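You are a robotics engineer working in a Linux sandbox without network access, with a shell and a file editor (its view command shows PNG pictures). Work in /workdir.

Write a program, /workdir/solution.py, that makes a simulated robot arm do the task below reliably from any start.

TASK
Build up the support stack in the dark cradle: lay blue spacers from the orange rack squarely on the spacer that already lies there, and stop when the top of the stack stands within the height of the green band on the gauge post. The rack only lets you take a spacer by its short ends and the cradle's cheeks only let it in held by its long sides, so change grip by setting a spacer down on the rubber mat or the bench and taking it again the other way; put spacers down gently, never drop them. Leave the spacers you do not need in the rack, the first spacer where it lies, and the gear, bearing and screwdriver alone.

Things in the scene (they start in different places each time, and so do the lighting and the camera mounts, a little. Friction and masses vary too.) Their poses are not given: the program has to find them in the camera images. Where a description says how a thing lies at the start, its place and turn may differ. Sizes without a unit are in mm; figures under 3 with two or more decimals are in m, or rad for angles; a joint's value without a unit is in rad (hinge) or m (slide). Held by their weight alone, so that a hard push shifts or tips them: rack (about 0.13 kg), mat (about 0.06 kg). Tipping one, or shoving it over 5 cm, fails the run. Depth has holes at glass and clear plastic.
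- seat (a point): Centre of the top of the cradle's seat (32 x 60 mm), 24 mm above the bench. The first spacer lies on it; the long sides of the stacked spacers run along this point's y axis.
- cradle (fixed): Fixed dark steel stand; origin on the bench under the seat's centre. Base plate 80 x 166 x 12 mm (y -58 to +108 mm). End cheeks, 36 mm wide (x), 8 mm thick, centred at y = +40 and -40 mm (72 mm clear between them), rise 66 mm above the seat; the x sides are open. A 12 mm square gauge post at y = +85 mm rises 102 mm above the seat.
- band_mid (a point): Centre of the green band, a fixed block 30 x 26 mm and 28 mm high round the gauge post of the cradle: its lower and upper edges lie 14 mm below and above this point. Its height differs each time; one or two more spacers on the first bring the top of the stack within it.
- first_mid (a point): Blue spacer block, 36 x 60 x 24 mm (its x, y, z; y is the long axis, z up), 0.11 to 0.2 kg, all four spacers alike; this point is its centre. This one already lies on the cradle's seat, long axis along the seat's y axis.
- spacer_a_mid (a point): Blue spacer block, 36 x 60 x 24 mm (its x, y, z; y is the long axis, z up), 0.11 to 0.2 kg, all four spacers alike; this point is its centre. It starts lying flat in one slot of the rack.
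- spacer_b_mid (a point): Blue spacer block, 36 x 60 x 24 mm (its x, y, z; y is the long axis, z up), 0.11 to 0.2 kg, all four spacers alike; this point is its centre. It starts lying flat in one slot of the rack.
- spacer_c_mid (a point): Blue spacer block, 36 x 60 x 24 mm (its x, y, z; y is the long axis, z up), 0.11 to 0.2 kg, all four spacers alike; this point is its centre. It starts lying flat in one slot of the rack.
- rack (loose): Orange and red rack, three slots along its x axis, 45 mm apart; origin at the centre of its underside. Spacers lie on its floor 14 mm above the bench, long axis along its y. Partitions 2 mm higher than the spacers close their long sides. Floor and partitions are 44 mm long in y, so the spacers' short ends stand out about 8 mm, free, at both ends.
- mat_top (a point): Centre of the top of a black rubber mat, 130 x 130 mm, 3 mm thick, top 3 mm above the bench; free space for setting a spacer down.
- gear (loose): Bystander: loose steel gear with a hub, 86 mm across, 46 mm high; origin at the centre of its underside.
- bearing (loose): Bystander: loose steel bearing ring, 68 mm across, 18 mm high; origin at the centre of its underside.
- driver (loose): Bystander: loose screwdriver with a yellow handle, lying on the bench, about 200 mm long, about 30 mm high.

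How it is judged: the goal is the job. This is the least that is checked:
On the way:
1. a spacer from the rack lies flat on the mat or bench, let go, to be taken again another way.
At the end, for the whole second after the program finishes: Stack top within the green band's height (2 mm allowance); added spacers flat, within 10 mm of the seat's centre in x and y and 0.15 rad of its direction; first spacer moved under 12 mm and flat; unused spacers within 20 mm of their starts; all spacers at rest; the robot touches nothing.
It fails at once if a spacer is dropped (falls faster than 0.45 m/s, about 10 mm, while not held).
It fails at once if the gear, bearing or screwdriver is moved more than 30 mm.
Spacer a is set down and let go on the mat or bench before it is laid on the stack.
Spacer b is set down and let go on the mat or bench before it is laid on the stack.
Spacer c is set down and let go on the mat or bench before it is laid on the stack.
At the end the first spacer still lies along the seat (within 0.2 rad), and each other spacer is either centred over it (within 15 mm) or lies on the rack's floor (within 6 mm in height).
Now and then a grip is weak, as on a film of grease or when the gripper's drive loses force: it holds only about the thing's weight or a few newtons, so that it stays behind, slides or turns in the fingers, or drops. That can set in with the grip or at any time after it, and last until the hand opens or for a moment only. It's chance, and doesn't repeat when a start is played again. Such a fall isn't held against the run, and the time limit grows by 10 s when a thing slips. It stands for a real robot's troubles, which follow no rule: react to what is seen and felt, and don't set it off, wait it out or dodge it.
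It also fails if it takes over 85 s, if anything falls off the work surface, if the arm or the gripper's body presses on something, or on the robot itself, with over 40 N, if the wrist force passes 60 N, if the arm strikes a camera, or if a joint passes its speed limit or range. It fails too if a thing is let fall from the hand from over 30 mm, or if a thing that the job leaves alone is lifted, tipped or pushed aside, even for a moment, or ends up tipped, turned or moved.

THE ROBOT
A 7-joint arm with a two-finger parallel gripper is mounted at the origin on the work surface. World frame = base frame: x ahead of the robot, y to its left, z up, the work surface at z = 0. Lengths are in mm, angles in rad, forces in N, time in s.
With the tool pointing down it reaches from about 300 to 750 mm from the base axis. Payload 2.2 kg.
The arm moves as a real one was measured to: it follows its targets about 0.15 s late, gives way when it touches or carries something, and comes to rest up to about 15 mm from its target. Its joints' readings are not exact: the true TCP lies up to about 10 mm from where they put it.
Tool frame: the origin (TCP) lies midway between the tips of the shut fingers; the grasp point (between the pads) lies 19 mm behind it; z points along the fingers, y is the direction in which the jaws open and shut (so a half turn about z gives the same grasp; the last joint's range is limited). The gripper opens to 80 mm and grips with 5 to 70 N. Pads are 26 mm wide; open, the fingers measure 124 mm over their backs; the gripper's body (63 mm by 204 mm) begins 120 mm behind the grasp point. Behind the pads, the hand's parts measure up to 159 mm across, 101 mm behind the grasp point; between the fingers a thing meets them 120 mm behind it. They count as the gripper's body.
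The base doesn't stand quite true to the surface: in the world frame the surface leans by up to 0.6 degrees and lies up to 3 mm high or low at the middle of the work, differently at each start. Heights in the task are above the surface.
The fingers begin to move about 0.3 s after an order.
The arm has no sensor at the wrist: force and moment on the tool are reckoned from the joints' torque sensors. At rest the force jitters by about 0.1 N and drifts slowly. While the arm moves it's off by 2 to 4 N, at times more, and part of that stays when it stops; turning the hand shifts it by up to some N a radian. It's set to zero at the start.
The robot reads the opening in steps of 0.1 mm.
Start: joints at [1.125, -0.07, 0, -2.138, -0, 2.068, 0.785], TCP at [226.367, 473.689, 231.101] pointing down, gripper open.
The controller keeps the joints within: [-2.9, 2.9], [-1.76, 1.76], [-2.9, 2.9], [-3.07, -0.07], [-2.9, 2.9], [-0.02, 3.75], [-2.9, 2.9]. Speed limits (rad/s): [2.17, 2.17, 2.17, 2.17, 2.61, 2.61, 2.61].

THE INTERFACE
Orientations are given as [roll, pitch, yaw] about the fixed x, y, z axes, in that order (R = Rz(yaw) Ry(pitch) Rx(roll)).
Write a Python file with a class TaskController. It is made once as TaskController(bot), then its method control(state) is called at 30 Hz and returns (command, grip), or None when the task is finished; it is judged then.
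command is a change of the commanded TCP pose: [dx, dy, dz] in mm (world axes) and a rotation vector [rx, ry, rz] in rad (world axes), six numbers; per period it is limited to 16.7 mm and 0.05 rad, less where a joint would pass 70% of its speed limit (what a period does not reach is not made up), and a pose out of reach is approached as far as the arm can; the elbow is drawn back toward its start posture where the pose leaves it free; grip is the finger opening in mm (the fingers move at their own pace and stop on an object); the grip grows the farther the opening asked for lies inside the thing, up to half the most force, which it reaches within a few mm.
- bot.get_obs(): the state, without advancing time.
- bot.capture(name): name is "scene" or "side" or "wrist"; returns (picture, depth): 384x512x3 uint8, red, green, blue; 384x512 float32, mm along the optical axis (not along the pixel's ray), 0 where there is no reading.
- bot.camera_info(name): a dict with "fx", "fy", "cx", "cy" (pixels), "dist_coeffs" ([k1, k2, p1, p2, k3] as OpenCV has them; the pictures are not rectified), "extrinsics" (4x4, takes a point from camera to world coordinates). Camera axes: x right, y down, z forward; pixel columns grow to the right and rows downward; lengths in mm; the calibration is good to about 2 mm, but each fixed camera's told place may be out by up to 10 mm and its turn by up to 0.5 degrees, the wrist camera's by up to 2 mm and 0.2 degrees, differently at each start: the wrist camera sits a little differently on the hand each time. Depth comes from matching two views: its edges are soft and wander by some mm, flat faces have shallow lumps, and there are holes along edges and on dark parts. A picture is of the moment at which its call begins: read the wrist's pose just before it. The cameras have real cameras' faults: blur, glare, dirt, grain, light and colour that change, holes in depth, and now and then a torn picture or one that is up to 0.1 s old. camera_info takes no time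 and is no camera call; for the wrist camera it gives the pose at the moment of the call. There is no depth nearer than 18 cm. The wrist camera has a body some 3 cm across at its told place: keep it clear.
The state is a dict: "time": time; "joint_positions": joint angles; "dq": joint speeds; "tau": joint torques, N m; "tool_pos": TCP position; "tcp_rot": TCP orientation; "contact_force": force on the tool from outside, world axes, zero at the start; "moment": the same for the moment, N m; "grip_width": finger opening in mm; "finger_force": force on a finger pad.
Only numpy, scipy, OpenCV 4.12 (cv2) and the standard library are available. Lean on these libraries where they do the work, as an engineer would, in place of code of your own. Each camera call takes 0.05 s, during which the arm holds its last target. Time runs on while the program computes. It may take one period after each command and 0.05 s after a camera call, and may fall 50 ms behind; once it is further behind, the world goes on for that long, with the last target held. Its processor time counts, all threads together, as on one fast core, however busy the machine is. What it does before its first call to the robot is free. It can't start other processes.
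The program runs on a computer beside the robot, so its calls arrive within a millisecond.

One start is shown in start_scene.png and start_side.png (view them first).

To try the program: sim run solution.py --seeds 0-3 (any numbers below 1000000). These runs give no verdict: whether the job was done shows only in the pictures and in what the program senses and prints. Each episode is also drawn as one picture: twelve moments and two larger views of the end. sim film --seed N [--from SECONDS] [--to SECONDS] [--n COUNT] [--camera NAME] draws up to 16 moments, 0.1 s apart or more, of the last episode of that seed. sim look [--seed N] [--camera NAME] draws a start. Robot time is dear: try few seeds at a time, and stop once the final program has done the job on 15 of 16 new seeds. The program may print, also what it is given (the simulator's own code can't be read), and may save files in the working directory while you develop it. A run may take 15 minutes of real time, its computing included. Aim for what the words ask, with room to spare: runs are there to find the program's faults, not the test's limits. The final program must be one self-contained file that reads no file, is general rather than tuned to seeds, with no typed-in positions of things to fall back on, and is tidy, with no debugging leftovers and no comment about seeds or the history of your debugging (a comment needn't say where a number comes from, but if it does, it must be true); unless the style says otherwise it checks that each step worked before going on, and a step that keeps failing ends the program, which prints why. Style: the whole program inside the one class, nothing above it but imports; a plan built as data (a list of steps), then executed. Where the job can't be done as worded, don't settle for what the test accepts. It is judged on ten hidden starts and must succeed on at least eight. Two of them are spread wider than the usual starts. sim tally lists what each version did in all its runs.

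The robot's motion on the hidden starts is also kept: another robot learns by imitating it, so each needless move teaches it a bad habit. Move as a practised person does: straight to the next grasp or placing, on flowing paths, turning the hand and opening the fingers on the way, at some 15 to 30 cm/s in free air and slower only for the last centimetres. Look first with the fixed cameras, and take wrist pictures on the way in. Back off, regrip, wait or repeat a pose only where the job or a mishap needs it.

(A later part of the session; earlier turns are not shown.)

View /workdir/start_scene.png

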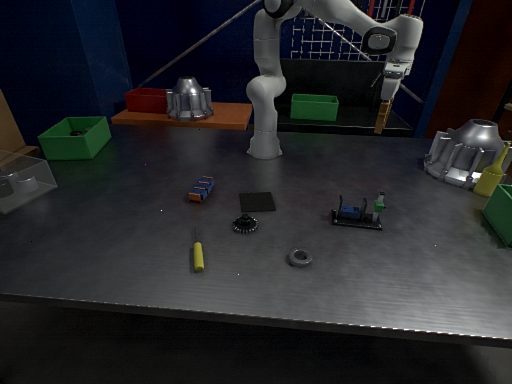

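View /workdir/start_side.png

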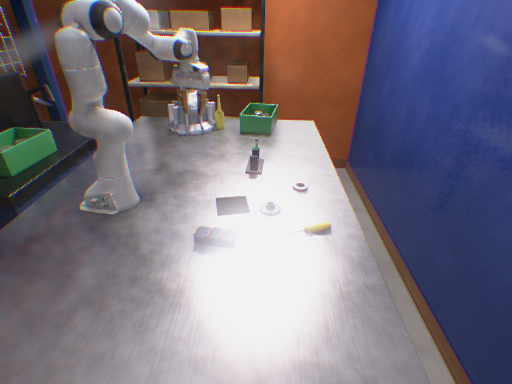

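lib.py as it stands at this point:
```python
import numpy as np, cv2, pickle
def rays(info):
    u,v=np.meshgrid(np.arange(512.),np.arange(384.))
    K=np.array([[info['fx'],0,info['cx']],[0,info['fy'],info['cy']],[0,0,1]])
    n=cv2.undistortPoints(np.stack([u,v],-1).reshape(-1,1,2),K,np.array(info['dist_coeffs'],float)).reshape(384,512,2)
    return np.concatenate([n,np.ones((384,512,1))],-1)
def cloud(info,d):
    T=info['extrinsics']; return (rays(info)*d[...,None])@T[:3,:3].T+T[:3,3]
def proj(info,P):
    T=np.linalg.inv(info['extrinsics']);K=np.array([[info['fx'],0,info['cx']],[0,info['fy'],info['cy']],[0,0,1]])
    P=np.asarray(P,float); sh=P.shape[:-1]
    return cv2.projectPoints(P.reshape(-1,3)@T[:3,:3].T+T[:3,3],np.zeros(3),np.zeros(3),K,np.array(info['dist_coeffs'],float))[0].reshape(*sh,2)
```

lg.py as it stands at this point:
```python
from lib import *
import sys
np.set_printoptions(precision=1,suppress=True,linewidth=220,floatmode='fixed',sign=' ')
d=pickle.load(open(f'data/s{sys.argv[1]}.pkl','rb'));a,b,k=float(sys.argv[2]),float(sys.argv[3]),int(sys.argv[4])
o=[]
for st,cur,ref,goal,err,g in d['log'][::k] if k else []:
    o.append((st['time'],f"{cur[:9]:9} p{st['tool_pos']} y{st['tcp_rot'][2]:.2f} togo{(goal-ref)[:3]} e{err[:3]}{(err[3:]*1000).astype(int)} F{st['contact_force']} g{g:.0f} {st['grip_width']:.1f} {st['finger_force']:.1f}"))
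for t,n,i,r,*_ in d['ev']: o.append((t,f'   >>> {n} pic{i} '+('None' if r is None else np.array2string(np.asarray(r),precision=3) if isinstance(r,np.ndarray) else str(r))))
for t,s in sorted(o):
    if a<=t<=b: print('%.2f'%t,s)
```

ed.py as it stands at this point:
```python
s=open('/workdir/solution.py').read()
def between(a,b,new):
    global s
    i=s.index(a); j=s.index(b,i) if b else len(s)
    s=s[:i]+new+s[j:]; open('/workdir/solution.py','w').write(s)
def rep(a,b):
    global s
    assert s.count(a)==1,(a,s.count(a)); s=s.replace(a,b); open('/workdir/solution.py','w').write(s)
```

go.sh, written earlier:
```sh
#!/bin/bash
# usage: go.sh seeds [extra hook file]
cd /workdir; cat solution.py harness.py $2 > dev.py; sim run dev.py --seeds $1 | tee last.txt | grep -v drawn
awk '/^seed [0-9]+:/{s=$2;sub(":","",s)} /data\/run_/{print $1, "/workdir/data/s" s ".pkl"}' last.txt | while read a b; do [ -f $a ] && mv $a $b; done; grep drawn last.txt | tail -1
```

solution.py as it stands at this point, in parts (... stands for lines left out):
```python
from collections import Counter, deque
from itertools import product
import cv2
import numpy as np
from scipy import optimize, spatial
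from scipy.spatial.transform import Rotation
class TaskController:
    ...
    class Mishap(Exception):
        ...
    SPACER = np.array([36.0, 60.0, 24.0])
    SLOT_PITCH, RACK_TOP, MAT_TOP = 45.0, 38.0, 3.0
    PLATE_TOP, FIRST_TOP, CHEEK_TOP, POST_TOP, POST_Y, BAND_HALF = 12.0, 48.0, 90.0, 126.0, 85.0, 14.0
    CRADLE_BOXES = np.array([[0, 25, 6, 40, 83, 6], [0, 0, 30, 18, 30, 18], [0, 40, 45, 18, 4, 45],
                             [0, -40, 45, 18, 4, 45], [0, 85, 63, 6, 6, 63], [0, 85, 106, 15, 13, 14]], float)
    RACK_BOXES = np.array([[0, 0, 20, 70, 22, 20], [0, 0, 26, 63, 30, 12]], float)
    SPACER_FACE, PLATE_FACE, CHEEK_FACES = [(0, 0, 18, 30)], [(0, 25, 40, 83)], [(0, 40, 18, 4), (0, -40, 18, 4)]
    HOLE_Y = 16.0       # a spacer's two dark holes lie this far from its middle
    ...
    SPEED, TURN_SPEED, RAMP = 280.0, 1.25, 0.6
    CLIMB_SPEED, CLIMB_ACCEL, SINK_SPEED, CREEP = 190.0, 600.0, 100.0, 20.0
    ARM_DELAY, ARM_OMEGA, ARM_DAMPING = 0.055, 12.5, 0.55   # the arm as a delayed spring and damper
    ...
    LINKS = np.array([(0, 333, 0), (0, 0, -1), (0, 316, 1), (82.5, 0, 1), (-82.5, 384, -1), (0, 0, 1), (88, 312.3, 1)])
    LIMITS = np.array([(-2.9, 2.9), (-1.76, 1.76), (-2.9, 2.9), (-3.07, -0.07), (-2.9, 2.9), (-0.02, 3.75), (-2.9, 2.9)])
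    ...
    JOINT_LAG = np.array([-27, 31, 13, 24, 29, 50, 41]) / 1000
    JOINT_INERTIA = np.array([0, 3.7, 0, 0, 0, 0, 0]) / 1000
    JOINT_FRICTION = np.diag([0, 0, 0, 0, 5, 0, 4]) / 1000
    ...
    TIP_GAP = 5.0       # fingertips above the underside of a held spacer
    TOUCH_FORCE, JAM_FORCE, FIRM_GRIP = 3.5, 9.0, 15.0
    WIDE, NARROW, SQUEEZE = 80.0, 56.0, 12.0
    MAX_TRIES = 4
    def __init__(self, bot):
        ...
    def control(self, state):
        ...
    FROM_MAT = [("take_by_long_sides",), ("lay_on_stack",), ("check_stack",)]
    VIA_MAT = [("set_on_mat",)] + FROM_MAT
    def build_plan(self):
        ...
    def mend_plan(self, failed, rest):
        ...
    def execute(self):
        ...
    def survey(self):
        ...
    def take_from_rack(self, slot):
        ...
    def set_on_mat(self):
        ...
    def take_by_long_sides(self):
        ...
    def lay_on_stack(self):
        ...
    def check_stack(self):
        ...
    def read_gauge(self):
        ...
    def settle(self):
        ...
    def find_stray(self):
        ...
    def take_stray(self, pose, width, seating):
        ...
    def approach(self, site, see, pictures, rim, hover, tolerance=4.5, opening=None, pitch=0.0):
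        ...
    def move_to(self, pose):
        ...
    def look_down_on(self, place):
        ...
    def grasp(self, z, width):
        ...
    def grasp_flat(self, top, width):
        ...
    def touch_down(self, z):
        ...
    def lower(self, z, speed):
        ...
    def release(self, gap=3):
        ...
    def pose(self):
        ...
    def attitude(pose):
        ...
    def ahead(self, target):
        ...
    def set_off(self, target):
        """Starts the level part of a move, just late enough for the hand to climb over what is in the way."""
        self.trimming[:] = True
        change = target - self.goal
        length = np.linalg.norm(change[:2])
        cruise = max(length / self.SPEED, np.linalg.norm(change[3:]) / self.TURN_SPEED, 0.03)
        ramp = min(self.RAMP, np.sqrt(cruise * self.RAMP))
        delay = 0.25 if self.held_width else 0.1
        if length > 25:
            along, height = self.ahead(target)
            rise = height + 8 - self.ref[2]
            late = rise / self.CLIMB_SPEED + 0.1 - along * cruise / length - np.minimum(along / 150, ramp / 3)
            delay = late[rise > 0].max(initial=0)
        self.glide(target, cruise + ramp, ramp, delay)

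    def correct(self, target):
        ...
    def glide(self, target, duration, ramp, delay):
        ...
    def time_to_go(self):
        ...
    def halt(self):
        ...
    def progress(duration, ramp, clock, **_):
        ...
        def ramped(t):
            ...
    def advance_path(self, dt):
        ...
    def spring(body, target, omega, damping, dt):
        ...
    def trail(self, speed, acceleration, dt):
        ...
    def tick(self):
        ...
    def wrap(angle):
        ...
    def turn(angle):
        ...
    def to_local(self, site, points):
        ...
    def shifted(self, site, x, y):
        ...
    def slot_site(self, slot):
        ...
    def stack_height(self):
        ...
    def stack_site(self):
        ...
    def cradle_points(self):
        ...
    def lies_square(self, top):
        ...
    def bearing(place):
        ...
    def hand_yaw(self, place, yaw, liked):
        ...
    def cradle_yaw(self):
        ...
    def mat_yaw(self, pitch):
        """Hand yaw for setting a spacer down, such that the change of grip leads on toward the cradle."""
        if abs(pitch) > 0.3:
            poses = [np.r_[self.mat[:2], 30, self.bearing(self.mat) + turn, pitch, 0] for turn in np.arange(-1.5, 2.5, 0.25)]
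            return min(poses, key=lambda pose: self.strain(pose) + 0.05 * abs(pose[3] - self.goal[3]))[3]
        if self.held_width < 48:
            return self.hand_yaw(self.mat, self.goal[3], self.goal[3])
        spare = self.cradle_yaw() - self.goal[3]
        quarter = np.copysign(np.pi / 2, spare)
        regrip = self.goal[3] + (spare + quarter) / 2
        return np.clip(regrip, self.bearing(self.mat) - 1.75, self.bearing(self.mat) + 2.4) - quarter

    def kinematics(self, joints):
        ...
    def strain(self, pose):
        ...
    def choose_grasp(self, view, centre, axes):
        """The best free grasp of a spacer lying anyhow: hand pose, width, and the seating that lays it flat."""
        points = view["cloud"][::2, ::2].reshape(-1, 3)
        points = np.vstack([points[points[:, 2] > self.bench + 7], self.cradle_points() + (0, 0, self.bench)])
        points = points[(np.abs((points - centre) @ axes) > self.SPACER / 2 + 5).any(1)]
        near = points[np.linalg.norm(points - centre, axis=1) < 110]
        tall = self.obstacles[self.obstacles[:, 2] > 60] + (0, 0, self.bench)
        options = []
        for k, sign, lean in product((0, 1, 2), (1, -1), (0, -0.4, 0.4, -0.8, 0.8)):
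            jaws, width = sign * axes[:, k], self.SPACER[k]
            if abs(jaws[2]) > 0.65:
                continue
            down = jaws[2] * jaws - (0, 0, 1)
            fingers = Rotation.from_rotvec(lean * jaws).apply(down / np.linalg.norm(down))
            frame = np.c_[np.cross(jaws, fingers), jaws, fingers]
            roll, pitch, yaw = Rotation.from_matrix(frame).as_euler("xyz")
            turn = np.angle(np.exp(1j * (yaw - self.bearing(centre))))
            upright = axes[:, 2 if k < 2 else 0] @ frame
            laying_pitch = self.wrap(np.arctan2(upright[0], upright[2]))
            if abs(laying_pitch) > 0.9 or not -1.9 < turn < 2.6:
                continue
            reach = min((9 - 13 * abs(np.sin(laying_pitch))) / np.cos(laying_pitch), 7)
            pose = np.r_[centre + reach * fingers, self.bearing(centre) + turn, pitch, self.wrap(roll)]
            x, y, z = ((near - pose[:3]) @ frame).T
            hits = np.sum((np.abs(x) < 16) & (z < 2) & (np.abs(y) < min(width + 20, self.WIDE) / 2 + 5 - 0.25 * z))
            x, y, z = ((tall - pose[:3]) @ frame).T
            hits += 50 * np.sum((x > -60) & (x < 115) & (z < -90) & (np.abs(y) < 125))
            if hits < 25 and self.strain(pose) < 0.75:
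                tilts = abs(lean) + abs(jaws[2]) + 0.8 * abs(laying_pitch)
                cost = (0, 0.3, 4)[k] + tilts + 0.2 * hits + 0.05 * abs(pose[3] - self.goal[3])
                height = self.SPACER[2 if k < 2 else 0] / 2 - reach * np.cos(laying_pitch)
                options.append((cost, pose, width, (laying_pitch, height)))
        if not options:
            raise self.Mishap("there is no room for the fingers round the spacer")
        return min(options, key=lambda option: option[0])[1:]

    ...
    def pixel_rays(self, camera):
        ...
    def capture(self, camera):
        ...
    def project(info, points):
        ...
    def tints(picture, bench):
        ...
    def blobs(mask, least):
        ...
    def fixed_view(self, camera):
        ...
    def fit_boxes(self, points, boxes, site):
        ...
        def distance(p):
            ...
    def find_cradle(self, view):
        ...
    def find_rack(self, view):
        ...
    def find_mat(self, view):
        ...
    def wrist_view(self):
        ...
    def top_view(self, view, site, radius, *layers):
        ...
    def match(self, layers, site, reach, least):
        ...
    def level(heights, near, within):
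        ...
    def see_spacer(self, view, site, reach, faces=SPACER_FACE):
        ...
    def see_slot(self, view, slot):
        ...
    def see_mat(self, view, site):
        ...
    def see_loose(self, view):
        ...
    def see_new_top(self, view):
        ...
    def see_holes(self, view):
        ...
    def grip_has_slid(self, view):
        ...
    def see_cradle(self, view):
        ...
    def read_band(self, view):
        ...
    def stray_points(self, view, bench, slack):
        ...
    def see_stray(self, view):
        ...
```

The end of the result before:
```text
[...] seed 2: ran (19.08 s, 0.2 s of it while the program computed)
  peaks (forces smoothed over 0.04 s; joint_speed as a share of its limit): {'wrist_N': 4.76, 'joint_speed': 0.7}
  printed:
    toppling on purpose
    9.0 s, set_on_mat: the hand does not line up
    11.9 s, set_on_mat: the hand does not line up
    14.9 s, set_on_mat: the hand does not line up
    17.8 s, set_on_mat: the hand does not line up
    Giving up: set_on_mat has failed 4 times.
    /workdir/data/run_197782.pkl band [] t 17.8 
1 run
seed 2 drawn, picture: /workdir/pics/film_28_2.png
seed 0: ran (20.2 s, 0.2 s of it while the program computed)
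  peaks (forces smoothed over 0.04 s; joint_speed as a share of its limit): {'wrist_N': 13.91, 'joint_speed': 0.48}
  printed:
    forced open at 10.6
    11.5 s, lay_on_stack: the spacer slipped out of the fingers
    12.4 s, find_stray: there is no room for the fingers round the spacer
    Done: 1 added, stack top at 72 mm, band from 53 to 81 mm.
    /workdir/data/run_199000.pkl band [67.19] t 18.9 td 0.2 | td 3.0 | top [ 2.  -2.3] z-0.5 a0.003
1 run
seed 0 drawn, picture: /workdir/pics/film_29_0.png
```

```bash
cd /workdir; python3 - <<'E'
from lib import *
np.set_printoptions(precision=2,suppress=True,linewidth=200)
for a in pickle.load(open('data/s2.pkl','rb'))['log'][100:260:10]: print('%.1f'%a[0]['time'],a[0]['joint_positions'],abs(a[0]['dq']).max().round(1),a[3],a[4])
E
python3 lg.py 0 11.3 15 5 | cut -c1-200;  sim film --seed 0 --from 10.9 --to 15.3 --n 12 --camera wrist; cp $(ls -t pics/part* | head -1) pics/p.png
```

View /workdir/pics/p.png

```text
3.8 [ 0.49  0.44 -0.17 -2.02  0.13  2.45  1.71] 0.0 [425.   -15.    68.72   1.46  -1.15   0.  ] [ 0.08 -2.62 -0.39  0.01 -0.01 -0.01]
4.1 [ 0.48  0.42 -0.16 -2.02  0.1   2.45  1.71] 0.3 [425.   -15.    68.72   1.46  -1.15   0.  ] [-5.18 -2.48 14.85 -0.01  0.   -0.01]
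4.5 [ 0.48  0.32 -0.16 -2.08  0.01  2.41  1.71] 0.5 [425.   -15.    68.72   1.46  -1.15   0.  ] [-4.45 -2.41 -4.67  0.07 -0.04  0.01]
4.8 [ 0.47  0.21 -0.16 -2.33 -0.21  2.7   1.59] 1.2 [425.   -15.    68.72   1.46  -1.15   0.  ] [-13.73 -11.49   3.69   0.11  -0.05  -0.  ]
5.1 [ 0.4   0.07 -0.24 -2.65 -0.54  3.12  1.41] 1.5 [425.   -15.    58.87   1.46  -1.15   0.  ] [ -3.98 -13.02  -4.66   0.09  -0.05  -0.01]
5.5 [ 0.41  0.09 -0.44 -2.79 -0.86  3.51  1.25] 1.3 [425.   -15.    58.87   1.46  -1.15   0.  ] [  0.85 -46.94 -11.61   0.14  -0.09  -0.02]
5.8 [ 0.03  0.21 -0.21 -2.79 -1.    3.71  1.07] 1.5 [425.   -15.    58.87   1.46  -1.15   0.  ] [ -8.81 -69.42   5.9    0.33  -0.23  -0.02]
6.1 [-0.47  0.27  0.17 -2.75 -1.18  3.71  1.01] 1.5 [425.   -15.    58.87   1.46  -1.15   0.  ] [-22.68 -97.57   7.19   0.61  -0.38  -0.06]
6.5 [-0.94  0.44  0.41 -2.59 -1.66  3.72  1.13] 0.7 [425.   -15.    58.87   1.46  -1.15   0.  ] [-22.98 -76.16   7.04   0.73  -0.41  -0.12]
6.8 [-1.04  0.46  0.48 -2.65 -1.58  3.72  1.05] 0.1 [425.   -15.    58.87   1.46  -1.15   0.  ] [-21.21 -79.93   2.1    0.82  -0.37  -0.16]
7.2 [-1.05  0.46  0.48 -2.65 -1.57  3.72  1.05] 0.0 [425.   -15.    58.87   1.46  -1.15   0.  ] [-22.22 -79.15   0.37   0.83  -0.37  -0.17]
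7.5 [-1.05  0.46  0.49 -2.65 -1.57  3.72  1.05] 0.0 [425.   -15.    58.87   1.46  -1.15   0.  ] [-22.46 -79.41  -0.1    0.82  -0.37  -0.17]
7.8 [-1.05  0.46  0.49 -2.65 -1.57  3.72  1.05] 0.0 [425.   -15.    58.87   1.46  -1.15   0.  ] [-22.47 -79.41  -0.1    0.82  -0.37  -0.17]
8.2 [-1.05  0.46  0.49 -2.65 -1.57  3.72  1.05] 0.0 [425.   -15.    58.87   1.46  -1.15   0.  ] [-22.49 -79.37  -0.1    0.82  -0.37  -0.17]
8.5 [-1.05  0.46  0.49 -2.65 -1.57  3.72  1.05] 0.0 [425.   -15.    58.87   1.46  -1.15   0.  ] [-22.47 -79.39  -0.09   0.82  -0.37  -0.17]
8.8 [-1.05  0.46  0.49 -2.65 -1.57  3.72  1.05] 0.0 [425.   -15.    58.87   1.46  -1.15   0.  ] [-22.48 -79.4   -0.11   0.82  -0.37  -0.17]
11.30 touch_dow p[ 451.4 -329.0  103.5] y-1.93 togo[  0.0   0.0 -34.3] e[ -1.6   1.7 -11.3][ 6 -3 16] F[-3.0 -9.6 -0.0] g24 49.4 0.0
11.47 touch_dow p[ 449.5 -327.4   85.1] y-1.92 togo[  0.0   0.0 -20.9] e[ 0.2  0.1 -8.6][ 2 -4 10] F[-2.4 -9.2 -1.1] g24 33.3 0.0
11.63 release   p[ 452.1 -328.0   77.9] y-1.92 togo[  0.0   0.0  33.8] e[-2.4  0.7  3.1][ 0 -2 -3] F[-1.9 -9.2  0.0] g80 24.4 0.0
11.80 release   p[ 454.8 -329.6   87.3] y-1.92 togo[  0.0   0.0  12.1] e[-5.0  2.3  9.1][  2  -5 -18] F[-0.7 -9.2 -1.8] g80 24.1 0.0
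11.97 release   p[ 451.0 -325.1  103.1] y-1.92 togo[ 0.0  0.0  0.6] e[-1.2 -2.3 10.5][ -4 -15 -10] F[-1.0 -9.1 -1.9] g80 36.4 0.0
12.13 release   p[ 447.6 -322.6  118.8] y-1.90 togo[ 0.0  0.0  0.0] e[ 2.1 -4.7  1.7][-17 -14  -7] F[-1.7 -8.9 -0.1] g80 53.0 0.0
12.30 release   p[ 446.8 -323.4  121.2] y-1.90 togo[ 0.0  0.0  0.0] e[ 3.0 -3.9  0.7][-17  -7  -5] F[-2.2 -8.4 -1.2] g80 69.7 0.0
12.45    >>> see_stray pic12 (array([ 451.2, -322.5,   67.3]), array([[ 1.0,  0.2, -0.0],
       [-0.2,  1.0,  0.0],
       [ 0.0, -0.0,  1.0]]))
12.50    >>> see_stray pic13 None
12.57 release   p[ 447.5 -324.8  122.2] y-1.91 togo[ 23.6  65.9  23.3] e[ 2.3 -2.5  4.5][-7  0 -5] F[-1.5 -8.2 -0.8] g80 79.9 0.0
12.73 release   p[ 451.1 -328.0  131.9] y-1.92 togo[ 18.4  51.6   4.9] e[  0.3   5.4  10.2][-1  2 -4] F[-2.3 -9.2 -1.6] g80 80.0 0.0
12.90 release   p[ 457.7 -317.5  150.5] y-1.93 togo[  6.1  17.0   0.0] e[  2.0  18.1   3.8][ 6 -2  1] F[ -3.0 -11.4  -0.6] g80 80.0 0.0
13.07 release   p[ 466.8 -285.6  157.6] y-1.93 togo[ 0.2  0.6  0.0] e[ 2.4 12.7 -0.1][12 -6 11] F[-0.6 -8.7  1.0] g80 80.0 0.0
13.23 release   p[ 468.7 -263.5  155.2] y-1.93 togo[ 0.0  0.0  0.0] e[ 4.0  0.4  2.7][ 5 -2 22] F[-1.6 -8.7 -0.9] g80 80.0 0.0
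13.42    >>> see_stray pic14 (array([ 451.7, -324.6,   68.2]), array([[ 1.0,  0.2, -0.0],
       [-0.2,  1.0,  0.0],
       [ 0.0, -0.0,  1.0]]))
13.45 take_by_l p[ 468.4 -261.7  158.1] y-1.92 togo[-21.0 -61.3   0.0] e[ 4.8  0.2  0.0][  0   0  18] F[-3.7 -9.5 -0.6] g56 80.0 0.0
13.63    >>> see_loose pic15 [ 451.686 -325.199   80.128    1.330]
13.67 take_by_l p[ 467.8 -263.7  159.4] y-1.92 togo[ -9.1 -27.1   0.0] e[ -0.4 -15.0  -1.3][ 26   2  15] F[-2.0 -7.8 -0.9] g56 80.0 0.0
13.85    >>> see_loose pic16 [ 451.419 -325.488   80.004    1.340]
13.88 take_by_l p[ 456.8 -296.0  158.2] y-1.86 togo[ -0.2  -0.6 -55.3] e[ -1.2 -17.6  -3.7][29  8 -2] F[-1.9 -7.4  0.7] g56 67.5 0.0
14.05 grasp     p[ 451.0 -322.7  148.8] y-1.82 togo[  0.0   0.0 -60.0] e[  1.2  -0.8 -10.9][ 15  16 -12] F[-2.3 -9.2  1.0] g56 56.6 0.0
14.22 grasp     p[ 456.5 -328.4  123.4] y-1.81 togo[  0.0   0.0 -39.6] e[-5.0  3.3 -9.1][  8  15 -14] F[-1.7 -9.3 -0.1] g56 56.1 0.0
14.38 grasp     p[ 456.6 -328.6  100.8] y-1.81 togo[  0.0   0.0 -23.0] e[-5.2  3.1 -5.1][ 5  8 -3] F[-1.2 -9.7 -0.2] g56 55.9 0.0
14.55 grasp     p[ 454.8 -328.7   89.3] y-1.81 togo[ 0.0  0.0 -6.6] e[ -3.4   3.2 -10.6][ 3  0  2] F[ -1.9 -10.1   0.4] g56 55.9 0.0
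14.72 grasp     p[ 453.1 -326.8   74.3] y-1.80 togo[ 0.0  0.0 -0.1] e[-1.7  1.3 -8.6][ 1 -3  4] F[-1.8 -8.8 -0.7] g56 55.9 0.0
14.88 grasp     p[ 452.5 -325.6   63.7] y-1.80 togo[ 0.0  0.0 -0.0] e[-1.0  0.1 -1.9][ 0 -2  3] F[-0.7 -9.7 -0.7] g24 55.9 0.0
picture: /workdir/pics/part_3_0.png
```

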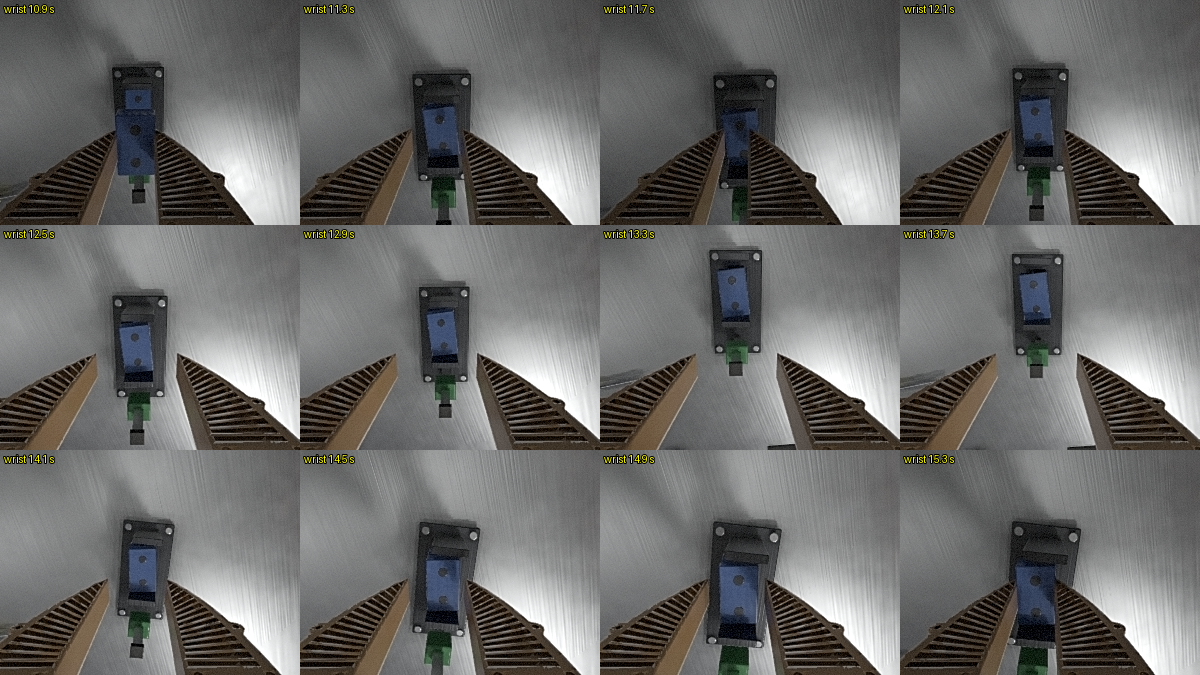

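```bash
cd /workdir; python3 - <<'EOF'
from ed import *
between('        """Starts the level part','        length = np.linalg.norm(change[:2])','''        """Starts the level part of a move, just late enough for the hand to climb over what is in the way.

        The hand turns only while it is upright, since a tilted wrist soon meets its limits.
        """
        self.trimming[:] = True
        tilted_now, tilted_then = (np.abs(pose[4:]).max() > 0.3 for pose in (self.goal, target))
        if tilted_now:
            self.glide(np.r_[self.goal[:4], 0, 0], 1.3, 0.5, 0.3)
        via = np.r_[target[:4], 0, 0] if tilted_then else target
        change = via - self.goal
''')
rep('''        self.glide(target, cruise + ramp, ramp, delay)
''','''        self.glide(via, cruise + ramp, ramp, max(delay, 1.1 * tilted_now))
        if tilted_then:
            self.glide(target, 1.5, 0.5, max(self.time_to_go() - 0.3, 0))
''')
rep('self.strain(pose) + 0.05 * abs','self.strain(pose) + 0.02 * abs')
rep('''        points = np.vstack([points[points[:, 2] > self.bench + 7], self''','''        points = points[(points[:, 2] > self.bench + 7) & (points[:, 2] < view["hand"][2] - 8)]
        points = np.vstack([points, self''')
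EOF
./go.sh 2 hook_f.py; python3 lg.py 2 0 99 0; cp $(ls -t pics/film* | head -1) pics/p.png
```

View /workdir/pics/p.png

```text
seed 2: ran (34.48 s, 0.24 s of it while the program computed)
  peaks (forces smoothed over 0.04 s; joint_speed as a share of its limit): {'wrist_N': 5.44, 'joint_speed': 0.67}
  printed:
    toppling on purpose
    14.7 s, take_by_long_sides: the wrist camera does not find the place
    Done: 1 added, stack top at 72 mm, band from 59 to 87 mm.
    /workdir/data/run_197782.pkl band [73.24 72.65] t 33.1 td -0.8 | td -3.8 | td -0.1 | top [0.7 4.8] z-0.3 a0.002
1 run
seed 2 drawn, picture: /workdir/pics/film_30_2.png
2.12    >>> see_slot pic3 [ 572.820  185.436   40.941    2.428]
2.33    >>> see_slot pic4 [ 568.436  193.340   43.857    2.472]
2.55    >>> see_slot pic5 [ 568.113  193.124   43.450    2.461]
7.67    >>> see_mat pic6 [425.000 -15.000  -1.872   1.715]
11.75    >>> see_loose pic7 None
11.97    >>> see_loose pic8 None
12.18    >>> see_loose pic9 None
12.40    >>> see_loose pic10 None
12.62    >>> see_loose pic11 None
12.83    >>> see_loose pic12 None
13.05    >>> see_loose pic13 None
13.27    >>> see_loose pic14 None
13.48    >>> see_loose pic15 None
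13.70    >>> see_loose pic16 None
13.92    >>> see_loose pic17 None
14.13    >>> see_loose pic18 None
14.35    >>> see_loose pic19 None
14.57    >>> see_loose pic20 None
15.28    >>> see_stray pic21 (array([422.4, -27.4,  23.9]), array([[-0.0, -1.0,  0.0],
       [ 0.0, -0.0, -1.0],
       [ 1.0, -0.0,  0.0]]))
22.73    >>> see_mat pic22 [425.000 -15.000   0.526   1.465]
26.78    >>> see_loose pic23 [435.412  -5.042  30.001   3.032]
27.00    >>> see_loose pic24 [435.387  -4.946  30.022   3.035]
28.32    >>> see_holes pic25 None
29.70    >>> see_cradle pic26 [ 622.118 -219.458   52.979   -1.871]
29.92    >>> see_cradle pic27 [ 622.824 -220.547   52.361   -1.871]
30.13    >>> see_cradle pic28 [ 622.826 -220.553   51.572   -1.871]
32.58    >>> see_new_top pic29 [ 624.893 -216.135   75.316   -0.298]
```

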